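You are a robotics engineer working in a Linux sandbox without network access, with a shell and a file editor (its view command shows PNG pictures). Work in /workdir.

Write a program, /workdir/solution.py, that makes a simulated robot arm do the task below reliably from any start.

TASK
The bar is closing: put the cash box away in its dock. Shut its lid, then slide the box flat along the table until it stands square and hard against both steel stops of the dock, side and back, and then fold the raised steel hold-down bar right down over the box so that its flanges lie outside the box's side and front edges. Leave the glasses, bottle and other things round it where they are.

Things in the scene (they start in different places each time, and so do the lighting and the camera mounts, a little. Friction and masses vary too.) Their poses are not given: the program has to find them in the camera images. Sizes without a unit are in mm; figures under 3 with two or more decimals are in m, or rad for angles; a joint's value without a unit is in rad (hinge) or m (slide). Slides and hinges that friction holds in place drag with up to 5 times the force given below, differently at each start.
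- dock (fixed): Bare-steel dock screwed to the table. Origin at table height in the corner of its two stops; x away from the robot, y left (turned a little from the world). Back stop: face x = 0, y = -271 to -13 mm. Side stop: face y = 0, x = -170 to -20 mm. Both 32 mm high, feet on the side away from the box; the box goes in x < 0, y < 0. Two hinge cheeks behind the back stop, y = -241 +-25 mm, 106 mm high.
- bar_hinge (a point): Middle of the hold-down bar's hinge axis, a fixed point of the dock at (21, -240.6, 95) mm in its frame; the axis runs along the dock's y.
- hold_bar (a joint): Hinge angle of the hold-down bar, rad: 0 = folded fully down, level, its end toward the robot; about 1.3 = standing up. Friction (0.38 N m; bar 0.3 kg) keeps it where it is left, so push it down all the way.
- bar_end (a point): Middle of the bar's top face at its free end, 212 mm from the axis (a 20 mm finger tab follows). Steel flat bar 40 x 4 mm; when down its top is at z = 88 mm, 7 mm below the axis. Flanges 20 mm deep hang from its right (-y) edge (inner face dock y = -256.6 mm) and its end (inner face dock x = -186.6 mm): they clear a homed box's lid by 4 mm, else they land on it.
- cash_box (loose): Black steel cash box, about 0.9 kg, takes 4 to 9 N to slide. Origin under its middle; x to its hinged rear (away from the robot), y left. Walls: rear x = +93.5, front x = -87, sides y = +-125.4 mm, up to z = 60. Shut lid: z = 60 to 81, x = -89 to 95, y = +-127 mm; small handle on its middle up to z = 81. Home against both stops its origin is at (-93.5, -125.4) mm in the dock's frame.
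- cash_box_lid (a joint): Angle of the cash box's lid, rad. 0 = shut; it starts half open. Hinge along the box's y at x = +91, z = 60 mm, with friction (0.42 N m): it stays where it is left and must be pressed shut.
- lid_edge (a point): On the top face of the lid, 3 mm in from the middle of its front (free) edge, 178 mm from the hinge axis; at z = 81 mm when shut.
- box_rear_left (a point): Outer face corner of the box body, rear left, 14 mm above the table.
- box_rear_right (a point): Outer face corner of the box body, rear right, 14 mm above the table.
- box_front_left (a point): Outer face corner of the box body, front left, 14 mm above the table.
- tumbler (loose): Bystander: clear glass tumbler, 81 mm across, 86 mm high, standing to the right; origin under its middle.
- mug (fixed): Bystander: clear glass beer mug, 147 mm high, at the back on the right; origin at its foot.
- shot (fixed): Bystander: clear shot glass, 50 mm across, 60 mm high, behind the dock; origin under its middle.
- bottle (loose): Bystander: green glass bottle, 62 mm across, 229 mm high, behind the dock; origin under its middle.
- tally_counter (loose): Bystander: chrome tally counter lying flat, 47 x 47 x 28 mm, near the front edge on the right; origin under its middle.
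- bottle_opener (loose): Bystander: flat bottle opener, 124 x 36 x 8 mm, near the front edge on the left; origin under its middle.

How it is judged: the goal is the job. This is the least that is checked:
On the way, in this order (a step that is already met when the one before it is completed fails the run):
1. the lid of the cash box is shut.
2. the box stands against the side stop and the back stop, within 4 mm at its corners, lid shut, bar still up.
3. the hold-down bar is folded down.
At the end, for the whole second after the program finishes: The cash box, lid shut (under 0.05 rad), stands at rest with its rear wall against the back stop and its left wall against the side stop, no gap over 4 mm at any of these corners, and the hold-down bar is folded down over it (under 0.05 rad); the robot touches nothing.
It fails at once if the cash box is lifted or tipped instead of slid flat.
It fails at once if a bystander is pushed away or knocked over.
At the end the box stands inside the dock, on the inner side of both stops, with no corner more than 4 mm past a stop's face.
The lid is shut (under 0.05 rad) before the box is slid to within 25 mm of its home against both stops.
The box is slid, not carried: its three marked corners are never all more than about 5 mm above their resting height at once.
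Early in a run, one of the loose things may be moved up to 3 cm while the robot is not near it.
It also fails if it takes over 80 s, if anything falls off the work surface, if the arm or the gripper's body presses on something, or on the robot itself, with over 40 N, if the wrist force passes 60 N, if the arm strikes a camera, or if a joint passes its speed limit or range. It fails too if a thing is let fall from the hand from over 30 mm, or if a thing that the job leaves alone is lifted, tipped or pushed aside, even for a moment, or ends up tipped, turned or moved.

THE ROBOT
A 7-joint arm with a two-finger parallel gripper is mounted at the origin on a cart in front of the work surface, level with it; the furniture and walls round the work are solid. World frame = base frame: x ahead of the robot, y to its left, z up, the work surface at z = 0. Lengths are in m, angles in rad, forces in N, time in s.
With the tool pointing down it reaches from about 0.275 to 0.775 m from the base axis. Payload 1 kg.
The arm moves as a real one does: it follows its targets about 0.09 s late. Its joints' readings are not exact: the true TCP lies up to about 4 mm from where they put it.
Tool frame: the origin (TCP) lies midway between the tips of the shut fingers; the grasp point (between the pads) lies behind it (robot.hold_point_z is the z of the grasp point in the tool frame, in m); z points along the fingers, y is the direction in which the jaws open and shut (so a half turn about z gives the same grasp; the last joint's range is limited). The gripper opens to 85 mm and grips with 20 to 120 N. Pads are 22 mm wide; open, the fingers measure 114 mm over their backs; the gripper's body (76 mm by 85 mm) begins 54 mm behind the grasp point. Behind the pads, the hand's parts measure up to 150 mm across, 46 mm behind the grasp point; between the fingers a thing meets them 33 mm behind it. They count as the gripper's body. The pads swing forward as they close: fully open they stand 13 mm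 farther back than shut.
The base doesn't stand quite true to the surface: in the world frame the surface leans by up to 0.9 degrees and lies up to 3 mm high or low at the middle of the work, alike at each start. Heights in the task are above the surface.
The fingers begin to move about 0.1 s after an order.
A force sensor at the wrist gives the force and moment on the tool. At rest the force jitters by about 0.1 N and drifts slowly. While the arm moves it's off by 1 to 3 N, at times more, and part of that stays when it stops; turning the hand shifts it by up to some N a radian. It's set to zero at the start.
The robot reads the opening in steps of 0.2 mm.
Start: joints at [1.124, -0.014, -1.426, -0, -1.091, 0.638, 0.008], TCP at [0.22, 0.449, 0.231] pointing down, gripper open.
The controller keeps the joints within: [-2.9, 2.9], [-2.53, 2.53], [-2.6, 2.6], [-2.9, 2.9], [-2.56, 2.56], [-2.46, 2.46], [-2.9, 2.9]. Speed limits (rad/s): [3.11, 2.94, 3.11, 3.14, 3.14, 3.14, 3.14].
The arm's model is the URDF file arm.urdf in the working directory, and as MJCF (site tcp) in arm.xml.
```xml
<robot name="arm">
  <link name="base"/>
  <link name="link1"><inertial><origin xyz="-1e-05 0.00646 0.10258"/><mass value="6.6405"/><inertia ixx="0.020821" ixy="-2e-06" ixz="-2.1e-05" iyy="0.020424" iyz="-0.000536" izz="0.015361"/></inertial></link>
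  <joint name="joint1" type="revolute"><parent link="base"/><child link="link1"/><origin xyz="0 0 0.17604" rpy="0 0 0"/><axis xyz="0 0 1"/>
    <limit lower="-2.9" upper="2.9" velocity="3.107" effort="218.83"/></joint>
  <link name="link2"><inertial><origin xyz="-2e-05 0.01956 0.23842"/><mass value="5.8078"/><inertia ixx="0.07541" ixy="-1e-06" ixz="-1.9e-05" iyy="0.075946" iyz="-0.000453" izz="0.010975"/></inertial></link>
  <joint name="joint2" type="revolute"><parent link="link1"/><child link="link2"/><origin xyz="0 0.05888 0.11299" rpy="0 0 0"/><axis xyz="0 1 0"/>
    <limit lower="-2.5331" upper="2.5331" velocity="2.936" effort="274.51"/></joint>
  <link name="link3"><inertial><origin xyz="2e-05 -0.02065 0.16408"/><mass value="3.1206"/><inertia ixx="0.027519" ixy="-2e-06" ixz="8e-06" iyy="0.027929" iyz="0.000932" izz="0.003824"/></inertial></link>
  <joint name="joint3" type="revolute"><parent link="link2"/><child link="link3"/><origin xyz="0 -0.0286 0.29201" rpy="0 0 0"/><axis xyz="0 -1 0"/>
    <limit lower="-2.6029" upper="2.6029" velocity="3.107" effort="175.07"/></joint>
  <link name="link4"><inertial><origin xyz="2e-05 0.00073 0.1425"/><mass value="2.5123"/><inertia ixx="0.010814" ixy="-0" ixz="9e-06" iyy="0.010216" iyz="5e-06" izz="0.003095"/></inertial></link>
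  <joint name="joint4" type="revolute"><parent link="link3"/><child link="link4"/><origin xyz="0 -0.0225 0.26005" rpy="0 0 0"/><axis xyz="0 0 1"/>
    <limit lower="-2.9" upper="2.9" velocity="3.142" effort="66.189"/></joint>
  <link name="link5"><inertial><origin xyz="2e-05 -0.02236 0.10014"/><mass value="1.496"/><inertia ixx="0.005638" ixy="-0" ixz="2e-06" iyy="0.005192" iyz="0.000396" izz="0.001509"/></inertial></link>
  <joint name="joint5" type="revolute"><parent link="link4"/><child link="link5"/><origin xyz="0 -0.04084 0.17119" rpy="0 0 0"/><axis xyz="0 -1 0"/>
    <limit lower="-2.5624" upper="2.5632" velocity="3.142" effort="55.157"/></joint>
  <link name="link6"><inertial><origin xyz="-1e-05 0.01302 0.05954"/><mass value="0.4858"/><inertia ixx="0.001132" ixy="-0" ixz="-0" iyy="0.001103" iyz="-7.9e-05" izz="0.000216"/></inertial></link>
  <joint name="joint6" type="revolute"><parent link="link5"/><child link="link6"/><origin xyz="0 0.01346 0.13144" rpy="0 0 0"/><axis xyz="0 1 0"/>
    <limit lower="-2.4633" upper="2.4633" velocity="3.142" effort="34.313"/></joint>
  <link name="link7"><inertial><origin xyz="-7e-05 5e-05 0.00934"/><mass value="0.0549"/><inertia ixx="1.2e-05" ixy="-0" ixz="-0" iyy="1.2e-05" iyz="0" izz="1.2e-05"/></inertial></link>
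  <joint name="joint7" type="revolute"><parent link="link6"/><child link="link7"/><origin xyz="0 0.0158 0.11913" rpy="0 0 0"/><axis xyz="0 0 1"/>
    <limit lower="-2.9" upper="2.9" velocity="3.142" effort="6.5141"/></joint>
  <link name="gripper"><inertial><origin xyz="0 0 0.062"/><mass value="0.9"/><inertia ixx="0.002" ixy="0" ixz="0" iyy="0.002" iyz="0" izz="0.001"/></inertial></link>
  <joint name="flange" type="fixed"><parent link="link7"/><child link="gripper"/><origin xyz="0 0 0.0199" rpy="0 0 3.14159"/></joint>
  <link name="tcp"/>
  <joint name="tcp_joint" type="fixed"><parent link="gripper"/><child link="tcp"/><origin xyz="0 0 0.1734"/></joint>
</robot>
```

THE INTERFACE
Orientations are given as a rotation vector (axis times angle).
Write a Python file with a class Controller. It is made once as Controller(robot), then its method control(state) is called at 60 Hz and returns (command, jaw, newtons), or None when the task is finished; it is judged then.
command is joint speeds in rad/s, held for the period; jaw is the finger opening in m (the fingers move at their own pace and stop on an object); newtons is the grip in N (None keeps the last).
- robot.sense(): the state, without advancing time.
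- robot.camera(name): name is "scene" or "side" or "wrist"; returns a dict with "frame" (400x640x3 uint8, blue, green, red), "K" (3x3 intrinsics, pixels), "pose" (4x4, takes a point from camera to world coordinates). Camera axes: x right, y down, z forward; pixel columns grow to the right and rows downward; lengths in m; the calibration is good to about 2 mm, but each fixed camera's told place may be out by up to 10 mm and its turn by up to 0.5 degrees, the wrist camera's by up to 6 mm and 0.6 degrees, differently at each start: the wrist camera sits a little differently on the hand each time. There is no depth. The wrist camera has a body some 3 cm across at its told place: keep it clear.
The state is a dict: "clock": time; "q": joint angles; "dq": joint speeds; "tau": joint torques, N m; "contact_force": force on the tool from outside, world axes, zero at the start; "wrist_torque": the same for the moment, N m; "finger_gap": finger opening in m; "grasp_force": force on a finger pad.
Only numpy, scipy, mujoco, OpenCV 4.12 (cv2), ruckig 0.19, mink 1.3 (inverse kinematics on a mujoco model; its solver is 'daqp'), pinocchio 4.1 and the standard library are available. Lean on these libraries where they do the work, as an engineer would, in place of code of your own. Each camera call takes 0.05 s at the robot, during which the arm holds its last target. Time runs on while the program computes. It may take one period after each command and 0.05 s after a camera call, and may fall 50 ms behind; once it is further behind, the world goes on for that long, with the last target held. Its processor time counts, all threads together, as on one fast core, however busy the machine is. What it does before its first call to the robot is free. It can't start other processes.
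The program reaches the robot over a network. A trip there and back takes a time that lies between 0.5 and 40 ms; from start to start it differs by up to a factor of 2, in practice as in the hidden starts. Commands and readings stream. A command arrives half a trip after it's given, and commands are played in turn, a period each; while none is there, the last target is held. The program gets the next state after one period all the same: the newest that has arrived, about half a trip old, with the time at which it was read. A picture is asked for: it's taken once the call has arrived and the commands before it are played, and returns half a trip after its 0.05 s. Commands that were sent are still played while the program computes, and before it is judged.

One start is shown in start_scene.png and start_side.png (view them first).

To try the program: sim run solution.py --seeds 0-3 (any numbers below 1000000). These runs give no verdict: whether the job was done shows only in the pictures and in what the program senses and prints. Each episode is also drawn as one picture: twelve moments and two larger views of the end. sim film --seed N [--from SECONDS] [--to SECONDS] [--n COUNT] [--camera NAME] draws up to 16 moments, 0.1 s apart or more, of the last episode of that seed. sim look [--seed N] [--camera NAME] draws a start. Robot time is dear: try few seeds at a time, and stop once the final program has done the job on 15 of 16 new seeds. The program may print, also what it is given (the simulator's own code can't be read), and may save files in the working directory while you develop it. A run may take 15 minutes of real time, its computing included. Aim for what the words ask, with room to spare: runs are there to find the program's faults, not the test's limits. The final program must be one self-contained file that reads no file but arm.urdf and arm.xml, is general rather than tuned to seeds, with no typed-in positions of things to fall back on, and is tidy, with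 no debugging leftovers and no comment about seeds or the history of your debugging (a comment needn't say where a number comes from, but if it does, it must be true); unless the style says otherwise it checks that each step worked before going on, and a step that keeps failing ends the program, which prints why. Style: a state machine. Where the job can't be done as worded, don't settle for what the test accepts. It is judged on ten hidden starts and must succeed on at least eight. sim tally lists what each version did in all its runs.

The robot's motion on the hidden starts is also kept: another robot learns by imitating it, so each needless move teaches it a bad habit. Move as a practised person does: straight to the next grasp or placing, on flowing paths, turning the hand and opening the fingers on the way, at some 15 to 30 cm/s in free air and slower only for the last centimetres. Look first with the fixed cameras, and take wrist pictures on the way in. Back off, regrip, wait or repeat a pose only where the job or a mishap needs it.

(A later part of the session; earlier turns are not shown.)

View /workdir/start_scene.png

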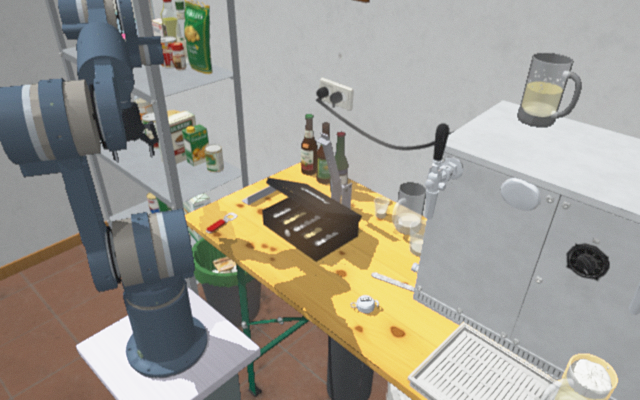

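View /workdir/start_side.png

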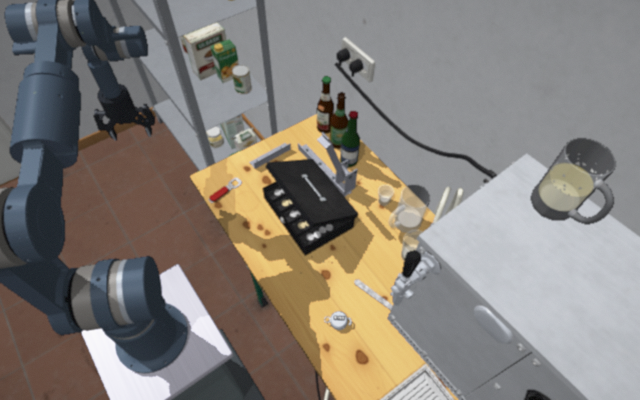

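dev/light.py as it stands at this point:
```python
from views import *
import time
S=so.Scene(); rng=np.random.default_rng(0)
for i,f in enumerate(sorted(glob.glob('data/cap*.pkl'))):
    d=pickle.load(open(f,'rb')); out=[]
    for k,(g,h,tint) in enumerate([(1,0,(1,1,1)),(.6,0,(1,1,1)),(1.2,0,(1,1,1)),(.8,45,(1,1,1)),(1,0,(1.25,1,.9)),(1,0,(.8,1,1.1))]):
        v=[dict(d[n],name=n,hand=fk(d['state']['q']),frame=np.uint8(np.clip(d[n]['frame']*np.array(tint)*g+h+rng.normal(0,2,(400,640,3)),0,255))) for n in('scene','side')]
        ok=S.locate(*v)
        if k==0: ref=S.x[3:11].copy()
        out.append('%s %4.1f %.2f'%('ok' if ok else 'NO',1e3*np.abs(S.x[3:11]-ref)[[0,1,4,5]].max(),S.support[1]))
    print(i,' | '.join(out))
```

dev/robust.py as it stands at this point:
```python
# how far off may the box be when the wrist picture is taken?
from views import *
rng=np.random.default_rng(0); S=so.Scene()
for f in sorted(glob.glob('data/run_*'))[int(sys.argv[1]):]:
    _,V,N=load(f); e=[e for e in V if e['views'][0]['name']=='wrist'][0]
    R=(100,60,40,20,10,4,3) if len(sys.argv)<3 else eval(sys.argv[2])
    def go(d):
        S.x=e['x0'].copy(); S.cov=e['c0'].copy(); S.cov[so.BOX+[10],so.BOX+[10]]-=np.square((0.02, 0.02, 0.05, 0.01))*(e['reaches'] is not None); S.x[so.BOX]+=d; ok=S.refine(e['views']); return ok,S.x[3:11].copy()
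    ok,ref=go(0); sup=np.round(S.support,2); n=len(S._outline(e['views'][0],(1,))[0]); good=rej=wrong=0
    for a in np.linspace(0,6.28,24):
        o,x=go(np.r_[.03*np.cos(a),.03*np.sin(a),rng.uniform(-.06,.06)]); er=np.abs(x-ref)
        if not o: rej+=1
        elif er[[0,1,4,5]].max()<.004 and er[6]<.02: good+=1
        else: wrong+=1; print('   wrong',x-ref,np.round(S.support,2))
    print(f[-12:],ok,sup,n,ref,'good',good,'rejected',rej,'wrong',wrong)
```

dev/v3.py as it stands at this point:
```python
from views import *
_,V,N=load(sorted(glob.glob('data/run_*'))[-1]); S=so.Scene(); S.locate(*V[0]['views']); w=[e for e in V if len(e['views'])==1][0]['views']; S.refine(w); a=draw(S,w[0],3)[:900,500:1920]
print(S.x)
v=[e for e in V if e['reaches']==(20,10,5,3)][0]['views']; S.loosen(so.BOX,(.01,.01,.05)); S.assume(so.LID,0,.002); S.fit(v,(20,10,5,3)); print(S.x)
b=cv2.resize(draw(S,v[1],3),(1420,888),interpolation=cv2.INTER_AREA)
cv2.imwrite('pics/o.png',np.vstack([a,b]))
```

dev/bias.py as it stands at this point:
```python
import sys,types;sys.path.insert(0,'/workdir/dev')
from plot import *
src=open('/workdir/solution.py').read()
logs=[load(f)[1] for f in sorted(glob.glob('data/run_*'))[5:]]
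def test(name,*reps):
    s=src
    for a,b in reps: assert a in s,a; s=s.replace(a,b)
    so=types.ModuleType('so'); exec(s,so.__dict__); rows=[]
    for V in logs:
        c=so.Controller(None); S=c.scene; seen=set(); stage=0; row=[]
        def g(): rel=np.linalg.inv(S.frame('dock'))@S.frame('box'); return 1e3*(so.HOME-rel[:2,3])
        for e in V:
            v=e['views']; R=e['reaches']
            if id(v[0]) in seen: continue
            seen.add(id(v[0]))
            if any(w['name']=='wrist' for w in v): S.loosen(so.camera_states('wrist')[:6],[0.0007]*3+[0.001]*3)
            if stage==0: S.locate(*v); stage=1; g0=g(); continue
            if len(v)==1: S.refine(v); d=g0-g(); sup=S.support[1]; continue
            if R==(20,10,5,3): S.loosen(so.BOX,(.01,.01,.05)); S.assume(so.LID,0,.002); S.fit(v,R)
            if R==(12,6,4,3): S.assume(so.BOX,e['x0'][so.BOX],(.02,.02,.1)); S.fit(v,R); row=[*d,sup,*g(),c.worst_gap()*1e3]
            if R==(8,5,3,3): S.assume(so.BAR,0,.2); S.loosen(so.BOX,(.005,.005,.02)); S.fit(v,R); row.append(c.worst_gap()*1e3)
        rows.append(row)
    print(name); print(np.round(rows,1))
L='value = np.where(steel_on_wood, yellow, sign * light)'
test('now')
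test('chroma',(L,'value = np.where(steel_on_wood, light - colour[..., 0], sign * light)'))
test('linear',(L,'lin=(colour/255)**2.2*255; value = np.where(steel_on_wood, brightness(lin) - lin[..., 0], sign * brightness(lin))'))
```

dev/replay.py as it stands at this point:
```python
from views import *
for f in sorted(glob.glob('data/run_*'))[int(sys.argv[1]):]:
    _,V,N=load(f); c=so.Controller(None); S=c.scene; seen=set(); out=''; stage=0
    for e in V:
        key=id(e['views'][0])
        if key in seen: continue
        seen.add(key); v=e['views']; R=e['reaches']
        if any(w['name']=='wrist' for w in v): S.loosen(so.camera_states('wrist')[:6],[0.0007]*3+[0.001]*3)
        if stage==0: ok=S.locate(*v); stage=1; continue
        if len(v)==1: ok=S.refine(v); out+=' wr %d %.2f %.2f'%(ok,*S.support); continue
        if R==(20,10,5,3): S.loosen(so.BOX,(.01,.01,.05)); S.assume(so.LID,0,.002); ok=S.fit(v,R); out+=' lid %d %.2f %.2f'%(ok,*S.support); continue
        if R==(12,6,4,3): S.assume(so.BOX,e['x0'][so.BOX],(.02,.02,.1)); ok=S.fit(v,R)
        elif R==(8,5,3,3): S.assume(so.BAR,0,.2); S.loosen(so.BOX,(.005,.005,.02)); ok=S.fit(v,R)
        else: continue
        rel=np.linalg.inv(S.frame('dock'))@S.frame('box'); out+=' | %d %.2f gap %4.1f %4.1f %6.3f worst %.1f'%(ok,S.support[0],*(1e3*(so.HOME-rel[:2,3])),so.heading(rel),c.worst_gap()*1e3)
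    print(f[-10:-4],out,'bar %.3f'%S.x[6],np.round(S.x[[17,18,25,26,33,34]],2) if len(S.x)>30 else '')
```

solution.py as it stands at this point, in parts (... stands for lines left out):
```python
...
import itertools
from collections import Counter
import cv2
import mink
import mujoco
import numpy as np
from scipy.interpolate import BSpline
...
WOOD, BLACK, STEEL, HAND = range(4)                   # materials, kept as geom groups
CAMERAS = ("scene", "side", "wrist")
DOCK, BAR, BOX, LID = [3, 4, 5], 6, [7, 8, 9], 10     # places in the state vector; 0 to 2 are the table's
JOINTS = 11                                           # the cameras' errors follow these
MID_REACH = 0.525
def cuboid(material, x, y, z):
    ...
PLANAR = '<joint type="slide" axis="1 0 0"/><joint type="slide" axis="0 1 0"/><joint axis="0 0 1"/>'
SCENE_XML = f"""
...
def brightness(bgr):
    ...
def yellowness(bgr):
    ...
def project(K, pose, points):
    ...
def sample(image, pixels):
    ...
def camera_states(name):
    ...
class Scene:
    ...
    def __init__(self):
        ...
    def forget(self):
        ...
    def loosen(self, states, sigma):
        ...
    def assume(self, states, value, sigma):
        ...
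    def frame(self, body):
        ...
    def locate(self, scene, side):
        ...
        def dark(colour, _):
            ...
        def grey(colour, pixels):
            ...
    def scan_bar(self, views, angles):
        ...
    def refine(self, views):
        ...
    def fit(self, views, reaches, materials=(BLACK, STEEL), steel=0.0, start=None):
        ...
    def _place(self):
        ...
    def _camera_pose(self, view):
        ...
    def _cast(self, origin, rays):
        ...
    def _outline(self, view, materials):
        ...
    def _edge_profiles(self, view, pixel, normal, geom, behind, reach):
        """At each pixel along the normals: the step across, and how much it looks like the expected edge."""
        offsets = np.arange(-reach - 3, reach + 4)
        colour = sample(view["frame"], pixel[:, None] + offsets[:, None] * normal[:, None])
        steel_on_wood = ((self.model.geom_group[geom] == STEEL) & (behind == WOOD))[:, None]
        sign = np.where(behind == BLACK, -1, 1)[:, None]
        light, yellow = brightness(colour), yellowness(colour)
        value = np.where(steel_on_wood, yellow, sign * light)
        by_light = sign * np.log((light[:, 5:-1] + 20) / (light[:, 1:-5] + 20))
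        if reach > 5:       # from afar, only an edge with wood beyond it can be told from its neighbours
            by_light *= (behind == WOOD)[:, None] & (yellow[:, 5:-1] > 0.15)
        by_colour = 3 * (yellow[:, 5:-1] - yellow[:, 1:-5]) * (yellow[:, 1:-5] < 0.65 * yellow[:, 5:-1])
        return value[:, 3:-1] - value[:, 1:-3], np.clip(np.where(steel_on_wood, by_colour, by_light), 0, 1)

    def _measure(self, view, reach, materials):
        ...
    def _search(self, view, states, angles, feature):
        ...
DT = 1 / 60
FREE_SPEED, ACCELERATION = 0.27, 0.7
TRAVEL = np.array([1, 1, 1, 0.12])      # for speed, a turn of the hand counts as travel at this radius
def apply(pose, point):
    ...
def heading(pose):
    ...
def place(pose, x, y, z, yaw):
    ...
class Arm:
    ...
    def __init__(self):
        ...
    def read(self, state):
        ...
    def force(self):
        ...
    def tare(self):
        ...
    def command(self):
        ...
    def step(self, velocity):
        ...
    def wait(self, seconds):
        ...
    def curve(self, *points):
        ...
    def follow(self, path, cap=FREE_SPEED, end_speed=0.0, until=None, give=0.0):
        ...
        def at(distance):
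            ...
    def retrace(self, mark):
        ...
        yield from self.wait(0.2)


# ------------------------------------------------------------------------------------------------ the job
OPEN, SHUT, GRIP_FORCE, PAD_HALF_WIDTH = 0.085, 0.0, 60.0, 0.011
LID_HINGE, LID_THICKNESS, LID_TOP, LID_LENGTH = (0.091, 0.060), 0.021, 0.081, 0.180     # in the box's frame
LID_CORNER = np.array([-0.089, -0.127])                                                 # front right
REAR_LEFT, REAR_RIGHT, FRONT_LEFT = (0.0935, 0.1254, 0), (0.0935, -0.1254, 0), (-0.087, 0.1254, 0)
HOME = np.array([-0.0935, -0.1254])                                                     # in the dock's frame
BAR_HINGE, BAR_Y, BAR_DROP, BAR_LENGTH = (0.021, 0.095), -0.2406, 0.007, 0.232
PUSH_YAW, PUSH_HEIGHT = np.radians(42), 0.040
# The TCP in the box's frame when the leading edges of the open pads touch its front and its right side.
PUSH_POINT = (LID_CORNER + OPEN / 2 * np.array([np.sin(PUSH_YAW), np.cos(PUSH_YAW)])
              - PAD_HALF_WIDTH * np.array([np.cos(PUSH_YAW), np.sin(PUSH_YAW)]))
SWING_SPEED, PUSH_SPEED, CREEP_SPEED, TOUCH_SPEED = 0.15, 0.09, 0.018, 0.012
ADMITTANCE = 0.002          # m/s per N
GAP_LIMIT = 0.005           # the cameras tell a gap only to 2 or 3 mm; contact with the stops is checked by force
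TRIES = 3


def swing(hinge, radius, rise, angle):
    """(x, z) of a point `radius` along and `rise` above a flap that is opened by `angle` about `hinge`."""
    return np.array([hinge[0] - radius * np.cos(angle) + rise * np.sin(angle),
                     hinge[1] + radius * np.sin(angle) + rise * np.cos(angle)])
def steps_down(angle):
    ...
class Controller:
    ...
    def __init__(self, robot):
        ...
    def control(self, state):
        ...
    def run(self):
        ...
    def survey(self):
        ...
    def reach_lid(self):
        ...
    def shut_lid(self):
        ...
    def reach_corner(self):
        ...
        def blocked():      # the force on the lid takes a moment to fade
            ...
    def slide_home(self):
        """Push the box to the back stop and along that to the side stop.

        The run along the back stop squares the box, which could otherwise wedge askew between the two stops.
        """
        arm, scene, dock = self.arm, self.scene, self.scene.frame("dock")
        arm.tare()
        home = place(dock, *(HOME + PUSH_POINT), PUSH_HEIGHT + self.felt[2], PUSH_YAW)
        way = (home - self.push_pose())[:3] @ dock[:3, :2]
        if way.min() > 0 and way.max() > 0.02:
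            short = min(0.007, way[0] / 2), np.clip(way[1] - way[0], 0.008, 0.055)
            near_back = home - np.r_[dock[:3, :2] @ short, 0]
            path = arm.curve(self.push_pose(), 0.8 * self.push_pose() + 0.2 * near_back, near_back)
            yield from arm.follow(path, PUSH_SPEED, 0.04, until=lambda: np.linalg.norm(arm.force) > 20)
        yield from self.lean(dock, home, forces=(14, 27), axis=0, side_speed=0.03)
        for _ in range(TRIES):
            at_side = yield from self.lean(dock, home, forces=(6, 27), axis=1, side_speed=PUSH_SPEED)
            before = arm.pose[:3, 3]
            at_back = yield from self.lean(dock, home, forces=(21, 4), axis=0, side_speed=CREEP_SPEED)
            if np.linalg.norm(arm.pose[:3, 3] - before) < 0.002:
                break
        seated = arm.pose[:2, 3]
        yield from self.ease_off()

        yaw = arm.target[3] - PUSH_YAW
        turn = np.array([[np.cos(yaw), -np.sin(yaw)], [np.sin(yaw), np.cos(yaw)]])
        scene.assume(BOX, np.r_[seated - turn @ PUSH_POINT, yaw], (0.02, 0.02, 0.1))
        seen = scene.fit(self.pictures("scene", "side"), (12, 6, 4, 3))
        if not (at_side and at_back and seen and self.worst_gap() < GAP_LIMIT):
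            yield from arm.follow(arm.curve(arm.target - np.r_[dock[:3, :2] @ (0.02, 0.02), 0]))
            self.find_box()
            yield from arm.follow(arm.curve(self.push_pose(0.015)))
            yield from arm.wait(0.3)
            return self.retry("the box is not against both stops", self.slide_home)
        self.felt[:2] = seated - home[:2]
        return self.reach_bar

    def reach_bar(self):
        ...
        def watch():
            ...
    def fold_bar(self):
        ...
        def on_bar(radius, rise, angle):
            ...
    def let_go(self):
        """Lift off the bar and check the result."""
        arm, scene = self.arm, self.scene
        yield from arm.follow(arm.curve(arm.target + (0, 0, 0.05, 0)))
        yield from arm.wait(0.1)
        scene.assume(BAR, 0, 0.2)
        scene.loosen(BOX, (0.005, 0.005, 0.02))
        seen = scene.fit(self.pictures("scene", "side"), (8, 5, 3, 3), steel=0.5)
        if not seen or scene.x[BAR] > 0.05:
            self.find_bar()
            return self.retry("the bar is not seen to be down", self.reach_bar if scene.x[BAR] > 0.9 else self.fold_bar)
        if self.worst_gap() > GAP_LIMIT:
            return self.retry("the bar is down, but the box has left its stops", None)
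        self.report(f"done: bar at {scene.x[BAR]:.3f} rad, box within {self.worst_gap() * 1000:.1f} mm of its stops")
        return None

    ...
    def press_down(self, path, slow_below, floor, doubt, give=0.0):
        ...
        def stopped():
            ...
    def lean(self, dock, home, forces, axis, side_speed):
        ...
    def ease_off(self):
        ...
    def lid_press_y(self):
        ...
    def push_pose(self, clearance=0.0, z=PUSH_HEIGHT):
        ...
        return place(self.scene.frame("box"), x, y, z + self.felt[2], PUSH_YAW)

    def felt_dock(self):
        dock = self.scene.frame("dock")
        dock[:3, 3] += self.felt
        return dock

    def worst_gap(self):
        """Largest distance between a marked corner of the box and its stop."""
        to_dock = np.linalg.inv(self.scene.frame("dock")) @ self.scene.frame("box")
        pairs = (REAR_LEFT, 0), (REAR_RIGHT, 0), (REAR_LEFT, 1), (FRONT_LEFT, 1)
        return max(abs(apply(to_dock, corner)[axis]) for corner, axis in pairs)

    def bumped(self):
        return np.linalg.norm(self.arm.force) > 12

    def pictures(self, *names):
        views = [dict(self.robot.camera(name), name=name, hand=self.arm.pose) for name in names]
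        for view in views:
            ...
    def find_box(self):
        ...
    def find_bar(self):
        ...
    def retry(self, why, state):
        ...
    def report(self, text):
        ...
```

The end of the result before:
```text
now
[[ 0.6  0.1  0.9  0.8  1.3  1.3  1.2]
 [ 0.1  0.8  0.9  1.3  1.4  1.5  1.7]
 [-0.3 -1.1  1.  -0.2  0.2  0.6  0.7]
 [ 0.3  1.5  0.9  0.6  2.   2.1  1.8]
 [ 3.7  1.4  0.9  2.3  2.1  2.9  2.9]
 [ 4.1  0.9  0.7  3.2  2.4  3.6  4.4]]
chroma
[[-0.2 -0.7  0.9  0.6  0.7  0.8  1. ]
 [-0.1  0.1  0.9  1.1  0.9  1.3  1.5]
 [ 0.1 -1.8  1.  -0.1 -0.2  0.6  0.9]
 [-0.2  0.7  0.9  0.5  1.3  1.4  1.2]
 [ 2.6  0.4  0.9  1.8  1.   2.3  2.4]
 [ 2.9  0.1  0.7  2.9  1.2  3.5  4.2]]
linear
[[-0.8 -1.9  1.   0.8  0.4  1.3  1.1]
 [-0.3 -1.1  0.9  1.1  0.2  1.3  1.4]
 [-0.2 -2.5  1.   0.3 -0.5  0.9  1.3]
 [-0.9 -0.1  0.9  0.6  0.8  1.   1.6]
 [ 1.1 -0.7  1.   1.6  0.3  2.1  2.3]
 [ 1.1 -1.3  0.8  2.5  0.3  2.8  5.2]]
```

```bash
cd /workdir; for s in 100 101 102 103 104 105 106 107 108 109 0 1 3 10 5; do p=$(sim film --seed $s --from 0 --to 6 --n 16 --camera scene | awk '{print $2}'); cp $p data/early_$s.png; done; python - <<'E'
import cv2,numpy as np
out=[]
for s in (100,101,102,103,104,105,106,107,108,109,0,1,3,10,5):
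    im=cv2.imread(f'data/early_{s}.png'); F=[im[r*225:(r+1)*225,c*300:(c+1)*300] for r in range(4) for c in range(4)]
    def an(a,b):
        g=lambda x:cv2.cvtColor(x,cv2.COLOR_BGR2GRAY); return cv2.resize(np.dstack([g(a),g(a),g(b)])[60:185,75:215],None,fx=2.2,fy=2.2,interpolation=cv2.INTER_CUBIC)
    t=np.hstack([an(F[0],F[5]),an(F[5],F[15])]); cv2.putText(t,str(s),(5,20),0,.7,(0,255,0),2); out.append(t)
cv2.imwrite('pics/o.png',np.vstack([np.hstack(out[i:i+3]) for i in range(0,15,3)]))
E
```

View /workdir/pics/o.png

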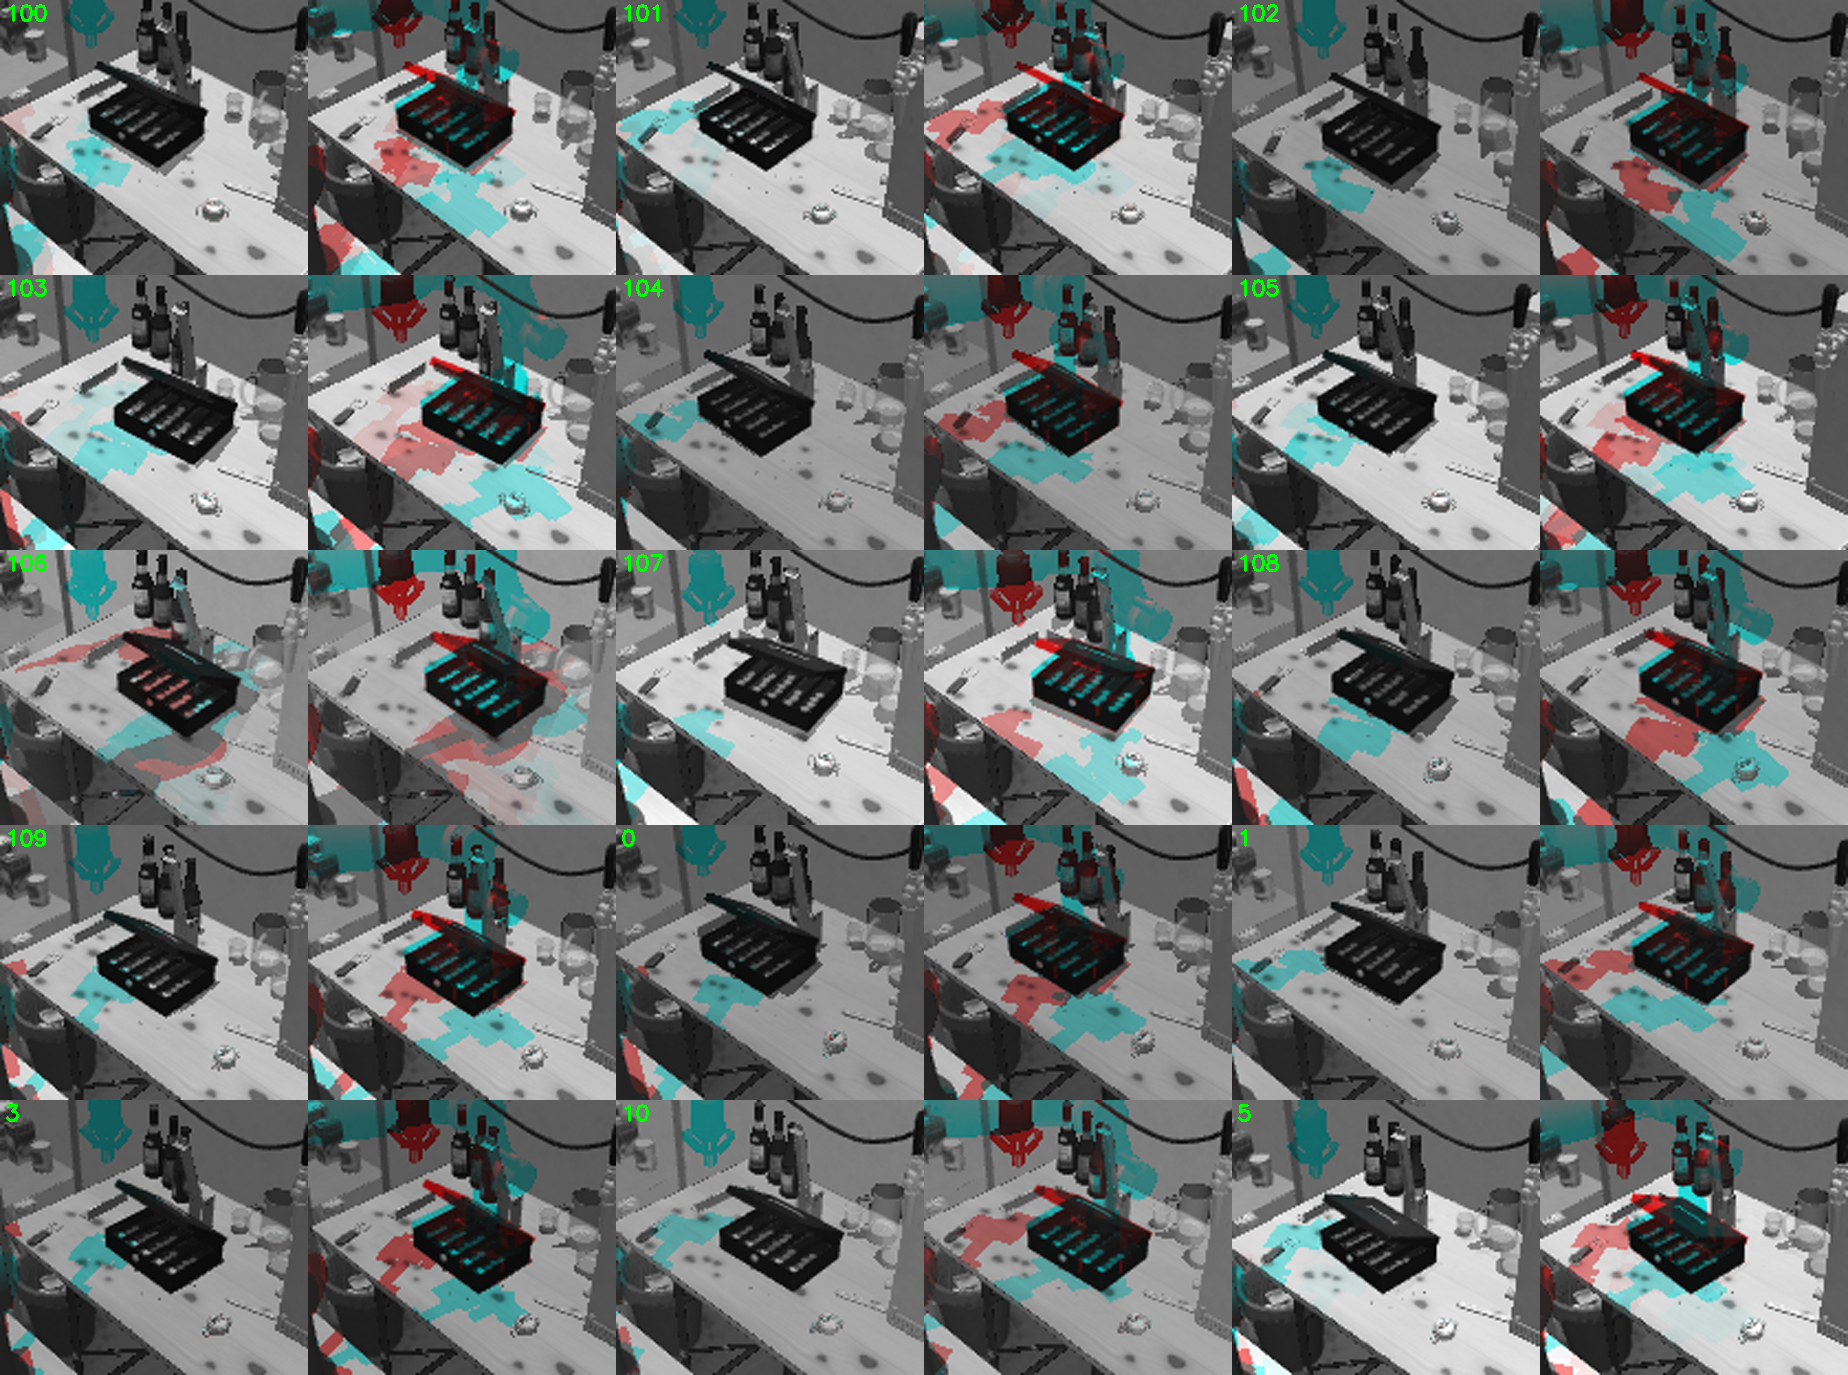

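```bash
cd /workdir; export OMP_NUM_THREADS=1 OPENBLAS_NUM_THREADS=1
python - <<'E'
s=open('solution.py').read()
def rep(a,b,n=1):
    global s
    assert s.count(a)==n,(a,s.count(a)); s=s.replace(a,b)
rep('value = np.where(steel_on_wood, yellow, sign * light)','value = np.where(steel_on_wood, light - colour[..., 0], sign * light)')
rep('''REAR_LEFT, REAR_RIGHT, FRONT_LEFT = (0.0935, 0.1254, 0), (0.0935, -0.1254, 0), (-0.087, 0.1254, 0)
''','')
rep('''GAP_LIMIT = 0.005           # the cameras tell a gap only to 2 or 3 mm; contact with the stops is checked by force
''','''# Contact with the stops is checked by force. The cameras, good to a few mm, check that the box is not wedged askew.
MAX_SHIFT, MAX_SKEW = 0.006, 0.014
''')
a=s.index("    def worst_gap");b=s.index("    def bumped")
s=s[:a]+'''    def off_home(self):
        """The box's seen shift (x, y) and skew from its home."""
        box = np.linalg.inv(self.scene.frame("dock")) @ self.scene.frame("box")
        return np.r_[box[:2, 3] - HOME, heading(box)]

    def looks_home(self):
        return (np.abs(self.off_home()) < (MAX_SHIFT, MAX_SHIFT, MAX_SKEW)).all()

'''+s[b:]
rep("self.worst_gap() < GAP_LIMIT","self.looks_home()")
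rep("if self.worst_gap() > GAP_LIMIT:","if not self.looks_home():")
rep('''        self.report(f"done: bar at {scene.x[BAR]:.3f} rad, box within {self.worst_gap() * 1000:.1f} mm of its stops")
''','''        x, y, skew = self.off_home()
        self.report(f"done: bar seen at {scene.x[BAR]:.3f} rad, "
                    f"box ({x * 1000:.1f}, {y * 1000:.1f}) mm and {skew:.3f} rad from home")
''')
open('solution.py','w').write(s)
r=open('dev/replay.py').read().replace("c.worst_gap()*1e3","c.looks_home()"); open('dev/replay.py','w').write(r)
E
python dev/replay.py 5 | cut -c1-150; python dev/light.py | grep -c NO; python dev/robust.py 1 | grep -v "   wrong" | sed 's/\[ 0.*\]//'; awk 'length>120' solution.py
sim run solution.py --seeds 200-207 | grep -vE "s  (survey|reach_|shut_lid|slide_home|fold_bar|let_go)|printed|drawn"
```

```text
432345  wr 1 1.00 0.94 lid 1 0.99 0.91 | 1 0.91 gap  0.6  0.7  0.000 worst 1.0 | 1 0.93 gap  0.7  0.5 -0.002 worst 1.0 bar 0.003 [-0.73 -0.04 -0.56 -0
619639  wr 1 1.00 0.92 lid 1 1.00 0.85 | 1 0.91 gap  1.1  0.9  0.002 worst 1.0 | 1 0.96 gap  1.5  1.0  0.001 worst 1.0 bar 0.004 [-0.44 -0.1  -0.41 -0
968490  wr 1 1.00 1.00 lid 1 1.00 0.66 | 1 0.92 gap -0.1 -0.2 -0.004 worst 1.0 | 1 0.98 gap  0.2 -0.1 -0.005 worst 1.0 bar 0.015 [-0.36  0.1  -0.59 -0
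223674  wr 1 1.00 0.86 lid 1 1.00 0.94 | 1 0.92 gap  0.5  1.3 -0.000 worst 1.0 | 1 0.96 gap  0.8  1.1 -0.001 worst 1.0 bar 0.003 [-0.62 -0.12 -0.5  -0
930305  wr 1 1.00 0.90 lid 1 1.00 0.76 | 1 0.95 gap  2.2 52.5  0.000 worst 0.0 | 1 0.94 gap  1.8  1.0  0.004 worst 1.0 | 1 0.98 gap  2.1  1.0  0.002 w
767483  wr 1 1.00 0.74 lid 1 0.99 0.87 | 1 0.90 gap  2.9  1.2 -0.004 worst 1.0 | 1 0.94 gap  3.4  1.3 -0.007 worst 1.0 bar 0.007 [-0.31 -0.03 -0.51 -0
1
seed 200: ran (16.41 s, 0.12 s of it while the program computed)
  peaks (forces smoothed over 0.04 s; joint_speed as a share of its limit): {'wrist_N': 29.31, 'joint_speed': 0.3}
     15.0 s  done: bar seen at 0.001 rad, box (-2.0, -1.3) mm and -0.005 rad from home
seed 201: ran (17.45 s, 0.12 s of it while the program computed)
  peaks (forces smoothed over 0.04 s; joint_speed as a share of its limit): {'wrist_N': 26.52, 'joint_speed': 0.35}
     16.1 s  done: bar seen at 0.007 rad, box (-1.6, -2.0) mm and 0.002 rad from home
seed 202: ran (17.22 s, 0.13 s of it while the program computed)
  peaks (forces smoothed over 0.04 s; joint_speed as a share of its limit): {'wrist_N': 30.66, 'joint_speed': 0.34}
     15.8 s  done: bar seen at 0.003 rad, box (-2.1, -0.7) mm and 0.012 rad from home
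seed 203: ran (16.62 s, 0.12 s of it while the program computed)
  peaks (forces smoothed over 0.04 s; joint_speed as a share of its limit): {'wrist_N': 29.46, 'joint_speed': 0.33}
     15.2 s  done: bar seen at 0.008 rad, box (-0.5, -0.1) mm and 0.005 rad from home
seed 204: ran (17.66 s, 0.11 s of it while the program computed)
  peaks (forces smoothed over 0.04 s; joint_speed as a share of its limit): {'wrist_N': 28.92, 'joint_speed': 0.32}
     16.2 s  done: bar seen at 0.006 rad, box (-1.0, -0.1) mm and -0.005 rad from home
seed 205: ran (17.58 s, 0.17 s of it while the program computed)
  peaks (forces smoothed over 0.04 s; joint_speed as a share of its limit): {'wrist_N': 28.52, 'joint_speed': 0.33}
     16.2 s  done: bar seen at 0.007 rad, box (-0.8, -0.2) mm and 0.006 rad from home
seed 206: ran (17.7 s, 0.09 s of it while the program computed)
  peaks (forces smoothed over 0.04 s; joint_speed as a share of its limit): {'wrist_N': 28.97, 'joint_speed': 0.33}
     16.3 s  done: bar seen at 0.007 rad, box (-1.8, -0.5) mm and -0.001 rad from home
seed 207: ran (17.35 s, 0.18 s of it while the program computed)
  peaks (forces smoothed over 0.04 s; joint_speed as a share of its limit): {'wrist_N': 28.16, 'joint_speed': 0.34}
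     15.9 s  done: bar seen at 0.012 rad, box (-1.2, -0.9) mm and 0.001 rad from home
8 run
Traceback (most recent call last):
  File "/workdir/dev/robust.py", line 9, in <module>
    ok,ref=go(0); sup=np.round(S.support,2); n=len(S._outline(e['views'][0],(1,))[0]); good=rej=wrong=0
           ~~^^^
  File "/workdir/dev/robust.py", line 8, in go
    S.x=e['x0'].copy(); S.cov=e['c0'].copy(); S.cov[so.BOX+[10],so.BOX+[10]]-=np.square((0.02, 0.02, 0.05, 0.01))*(e['reaches'] is not None); S.x[so.BOX]+=d; ok=S.refine(e['views']); return ok,S.x[3:11].copy()
                                                                                                                                                                 ~~~~~~~~^^^^^^^^^^^^
  File "/workdir/solution.py", line 184, in refine
    self.fit(views, far + near[:3], (BLACK,))
    ~~~~~~~~^^^^^^^^^^^^^^^^^^^^^^^^^^^^^^^^^
  File "/workdir/solution.py", line 200, in fit
    parts = [self._measure(view, reach, used) for view in views]
             ~~~~~~~~~~~~~^^^^^^^^^^^^^^^^^^^
  File "/workdir/solution.py", line 274, in _measure
    point, pixel, normal, geom, behind = self._outline(view, materials)
                                         ~~~~~~~~~~~~~^^^^^^^^^^^^^^^^^
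  File "/workdir/solution.py", line 235, in _outline
    m, d, K, pose = self.model, self.data, view["K"], self._camera_pose(view)
                                                      ~~~~~~~~~~~~~~~~~^^^^^^
  File "/workdir/solution.py", line 222, in _camera_pose
    error, fix = self.x[camera_states(view["name"])], np.eye(4)
                 ~~~~~~^^^^^^^^^^^^^^^^^^^^^^^^^^^^^
IndexError: index 29 is out of bounds for axis 0 with size 29
```

```bash
cd /workdir; export OMP_NUM_THREADS=1 OPENBLAS_NUM_THREADS=1
python - <<'E'
r=open('dev/robust.py').read()
r=r.replace("    R=(100","    S.locate(*V[0]['views']); e=dict(e,x0=S.x.copy(),c0=S.cov.copy(),reaches=None)\n    R=(100")
open('dev/robust.py','w').write(r)
E
python dev/robust.py 1 | grep -v "   wrong" | sed 's/\[ *0.[67].*\]//'; sim film --seed 202 --from 12.9 --to 13.2 --n 2 --camera wrist; python -c "
import cv2,glob
f=sorted(glob.glob('pics/part_*_202.png'))[-1]; a=cv2.imread(f); print(a.shape); a=a[:,:600] if a.shape[0]<300 else a; cv2.imwrite('pics/o.png',cv2.resize(a,None,fx=1800/a.shape[1],fy=1800/a.shape[1],interpolation=cv2.INTER_CUBIC))"
```

View /workdir/pics/o.png

```text
39374439.pkl True [1. 1.] 57  good 24 rejected 0 wrong 0
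37679409.pkl True [1.   0.94] 61  good 24 rejected 0 wrong 0
33017421.pkl True [0.98 0.99] 64  good 24 rejected 0 wrong 0
53431785.pkl True [1. 1.] 53  good 24 rejected 0 wrong 0
08432345.pkl True [1.   0.94] 61  good 24 rejected 0 wrong 0
23619639.pkl True [1.   0.92] 55  good 23 rejected 0 wrong 1
35968490.pkl True [1. 1.] 58  good 24 rejected 0 wrong 0
00223674.pkl True [1.   0.88] 59  good 24 rejected 0 wrong 0
72930305.pkl True [1.  0.9] 48  good 24 rejected 0 wrong 0
29767483.pkl True [1.   0.74] 53  good 20 rejected 0 wrong 4
picture: /workdir/pics/part_17_202.png
(450, 1200, 3)
```

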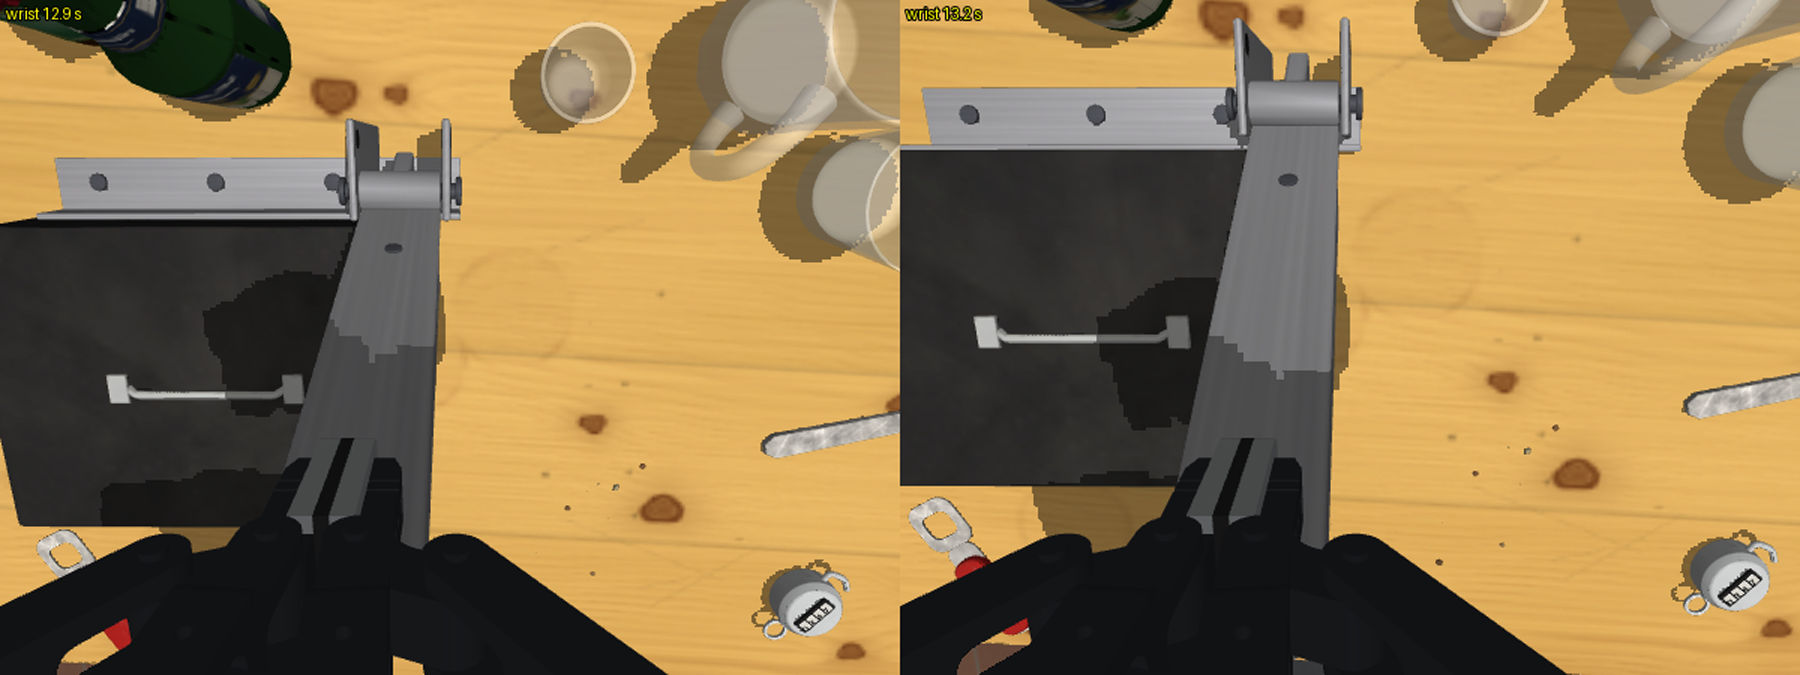

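```bash
cd /workdir; sim run solution.py --seeds 208-215 | grep -vE "s  (survey|reach_|shut_lid|slide_home|let_go)|printed|drawn"; sim tally
```

```text
seed 208: ran (16.34 s, 0.07 s of it while the program computed)
  peaks (forces smoothed over 0.04 s; joint_speed as a share of its limit): {'wrist_N': 28.57, 'joint_speed': 0.31}
     11.2 s  fold_bar
     14.9 s  done: bar seen at 0.012 rad, box (-1.6, -0.6) mm and 0.003 rad from home
seed 209: ran (16.66 s, 0.16 s of it while the program computed)
  peaks (forces smoothed over 0.04 s; joint_speed as a share of its limit): {'wrist_N': 29.01, 'joint_speed': 0.3}
     11.4 s  fold_bar
     15.3 s  done: bar seen at 0.007 rad, box (-1.3, -2.7) mm and -0.003 rad from home
seed 210: ran (17.51 s, 0.12 s of it while the program computed)
  peaks (forces smoothed over 0.04 s; joint_speed as a share of its limit): {'wrist_N': 28.06, 'joint_speed': 0.33}
     12.1 s  fold_bar
     16.1 s  done: bar seen at 0.000 rad, box (-2.2, -2.1) mm and -0.003 rad from home
seed 211: ran (15.59 s, 0.12 s of it while the program computed)
  peaks (forces smoothed over 0.04 s; joint_speed as a share of its limit): {'wrist_N': 30.5, 'joint_speed': 0.33}
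     10.3 s  fold_bar
     14.2 s  done: bar seen at 0.014 rad, box (-0.9, 0.2) mm and -0.003 rad from home
seed 212: ran (17.82 s, 0.14 s of it while the program computed)
  peaks (forces smoothed over 0.04 s; joint_speed as a share of its limit): {'wrist_N': 29.64, 'joint_speed': 0.34}
     12.5 s  fold_bar
     16.4 s  done: bar seen at 0.007 rad, box (-1.5, -1.0) mm and 0.004 rad from home
seed 213: ran (16.1 s, 0.1 s of it while the program computed)
  peaks (forces smoothed over 0.04 s; joint_speed as a share of its limit): {'wrist_N': 28.92, 'joint_speed': 0.3}
     10.9 s  fold_bar
     14.7 s  done: bar seen at 0.003 rad, box (-2.2, -1.1) mm and 0.011 rad from home
seed 214: ran (16.32 s, 0.1 s of it while the program computed)
  peaks (forces smoothed over 0.04 s; joint_speed as a share of its limit): {'wrist_N': 26.87, 'joint_speed': 0.33}
     11.0 s  fold_bar
     14.9 s  done: bar seen at -0.002 rad, box (-1.0, -1.8) mm and -0.002 rad from home
seed 215: ran (17.87 s, 0.11 s of it while the program computed)
  peaks (forces smoothed over 0.04 s; joint_speed as a share of its limit): {'wrist_N': 27.64, 'joint_speed': 0.33}
     12.6 s  fold_bar
     16.5 s  done: bar seen at 0.004 rad, box (-0.6, -1.1) mm and 0.004 rad from home
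8 run
version 1, dev/cap.py: 2 runs, on seeds 0-1; peak wrist force 0 N, highest fall 0 mm, largest shift of a thing to be left alone 0 mm
version 2, dev/cap.py: 12 runs, on seeds 2-13; peak wrist force 0 N, highest fall 0 mm, largest shift of a thing to be left alone 0 mm
version 3, dev/survey.py: 1 runs, on seeds 2; peak wrist force 1 N, highest fall 0 mm, largest shift of a thing to be left alone 0 mm
version 4, dev/traced.py: 1 runs, on seeds 2; peak wrist force 29 N, highest fall 0 mm, largest shift of a thing to be left alone 0 mm
version 5, dev/traced.py: 4 runs, on seeds 0-1,3,10; peak wrist force 40 N, highest fall 0 mm, largest shift of a thing to be left alone 0 mm
version 6, dev/traced.py: 4 runs, on seeds 0-1,3,10; peak wrist force 29 N, highest fall 0 mm, largest shift of a thing to be left alone 0 mm
version 7, dev/faulty.py: 1 runs, on seeds 5; peak wrist force 88 N, highest fall 0 mm, largest shift of a thing to be left alone 0 mm
version 8, dev/faulty.py: 1 runs, on seeds 5; peak wrist force 32 N, highest fall 0 mm, largest shift of a thing to be left alone 0 mm
version 9, solution.py: 10 runs, on seeds 100-109; peak wrist force 30 N, highest fall 0 mm, largest shift of a thing to be left alone 0 mm
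version 10, dev/inspect_run.py: 1 runs, on seeds 105; peak wrist force 29 N, highest fall 0 mm, largest shift of a thing to be left alone 0 mm
version 11, solution.py as it stands: 16 runs, on seeds 200-215; peak wrist force 31 N, highest fall 0 mm, largest shift of a thing to be left alone 0 mm
```

```bash
cd /workdir; python - <<'E'
import cv2,glob,numpy as np
T=[]
for s in range(200,216):
    a=cv2.imread(glob.glob(f'pics/film_*_{s}.png')[0]); t=np.hstack([cv2.resize(a[675:1075,130:330],(130,260),interpolation=cv2.INTER_AREA),cv2.resize(a[790:960,790:1020],(352,260),interpolation=cv2.INTER_CUBIC)]); cv2.putText(t,str(s),(135,22),0,.7,(0,255,0),2); T.append(t)
cv2.imwrite('pics/o.png',np.vstack([np.hstack(T[i:i+4]) for i in range(0,16,4)]))
E
p=$(sim film --seed 213 --from 11.8 --to 12.1 --n 2 --camera wrist | awk '{print $2}'); cp $p pics/o2.png; rm -rf __pycache__; grep -nE "open\(|pickle|seed|import " solution.py; wc -l solution.py
```

View /workdir/pics/o.png

View /workdir/pics/o2.png

```text
7:import itertools
8:from collections import Counter
10:import cv2
11:import mink
12:import mujoco
13:import numpy as np
14:from scipy.interpolate import BSpline
768 solution.py
```

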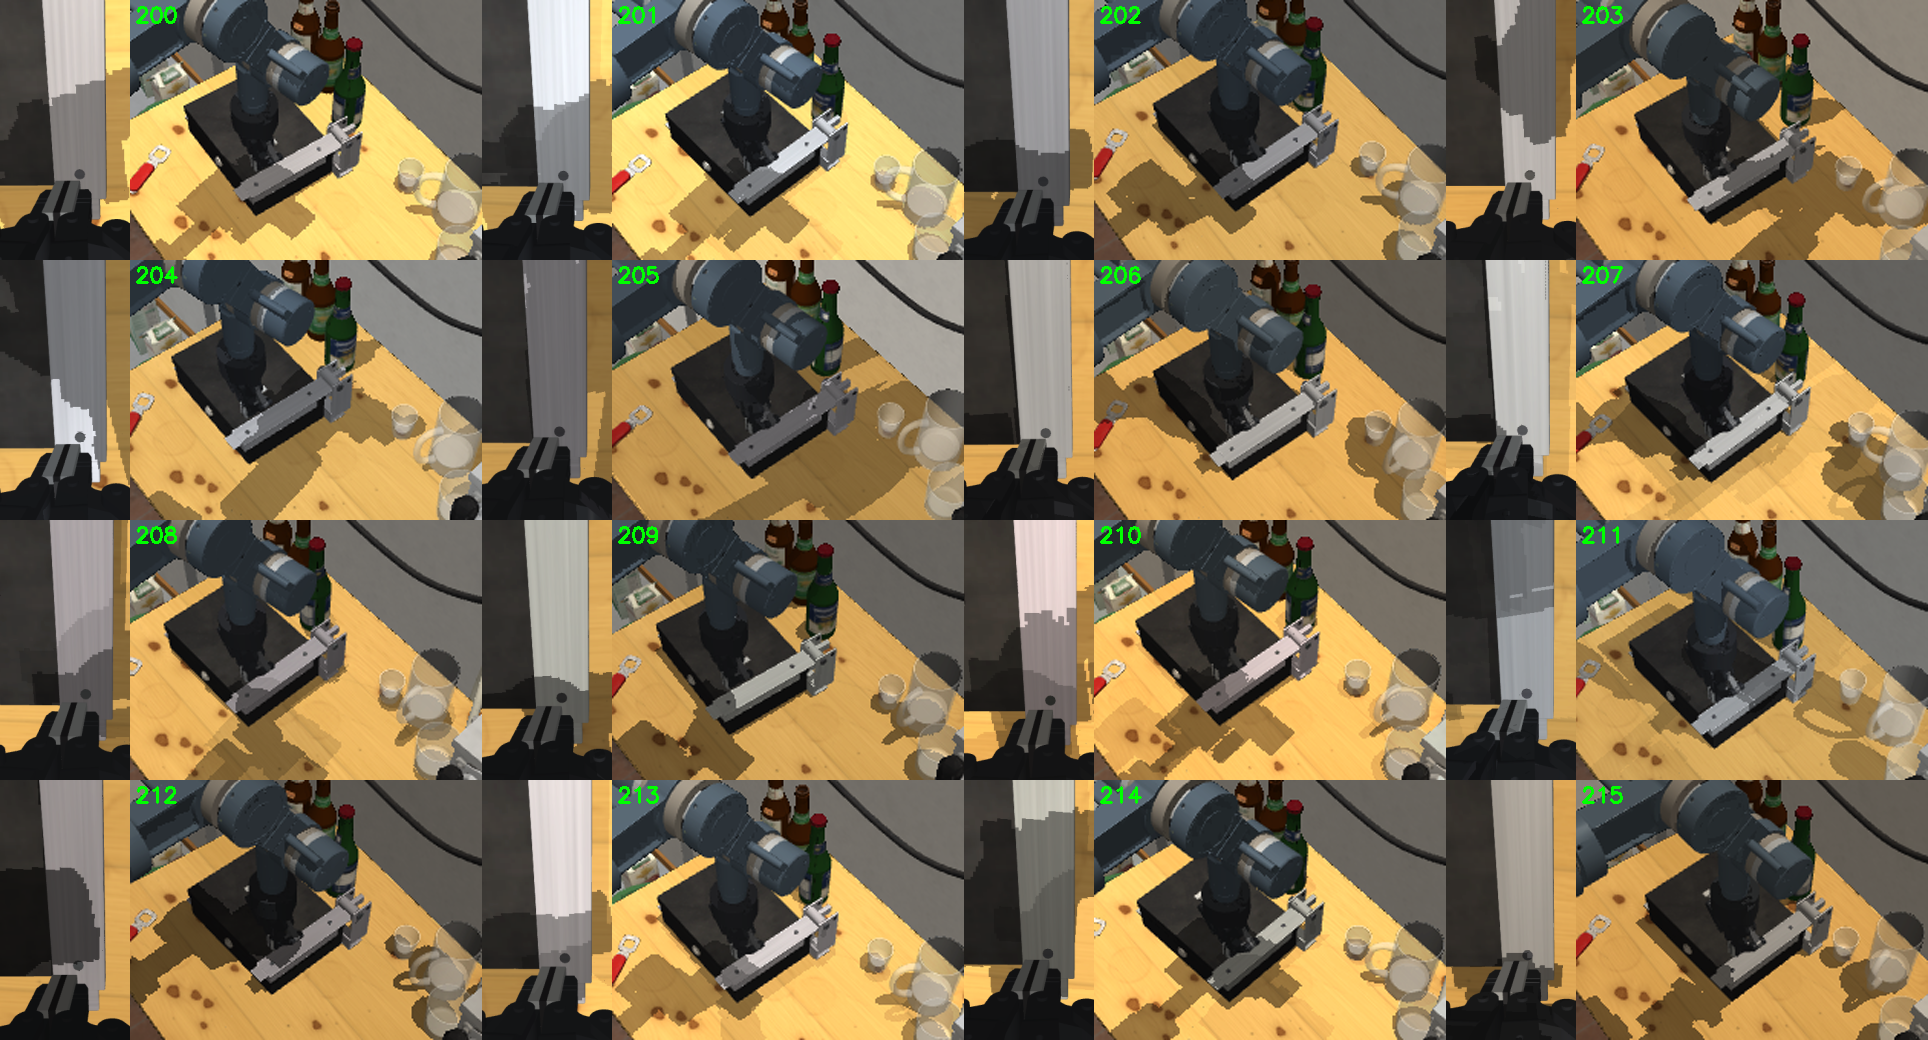

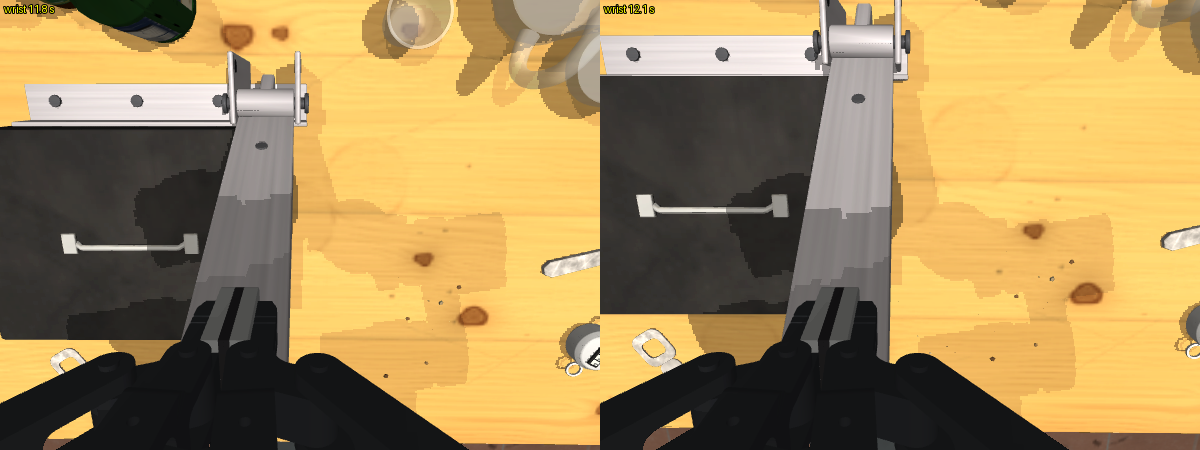

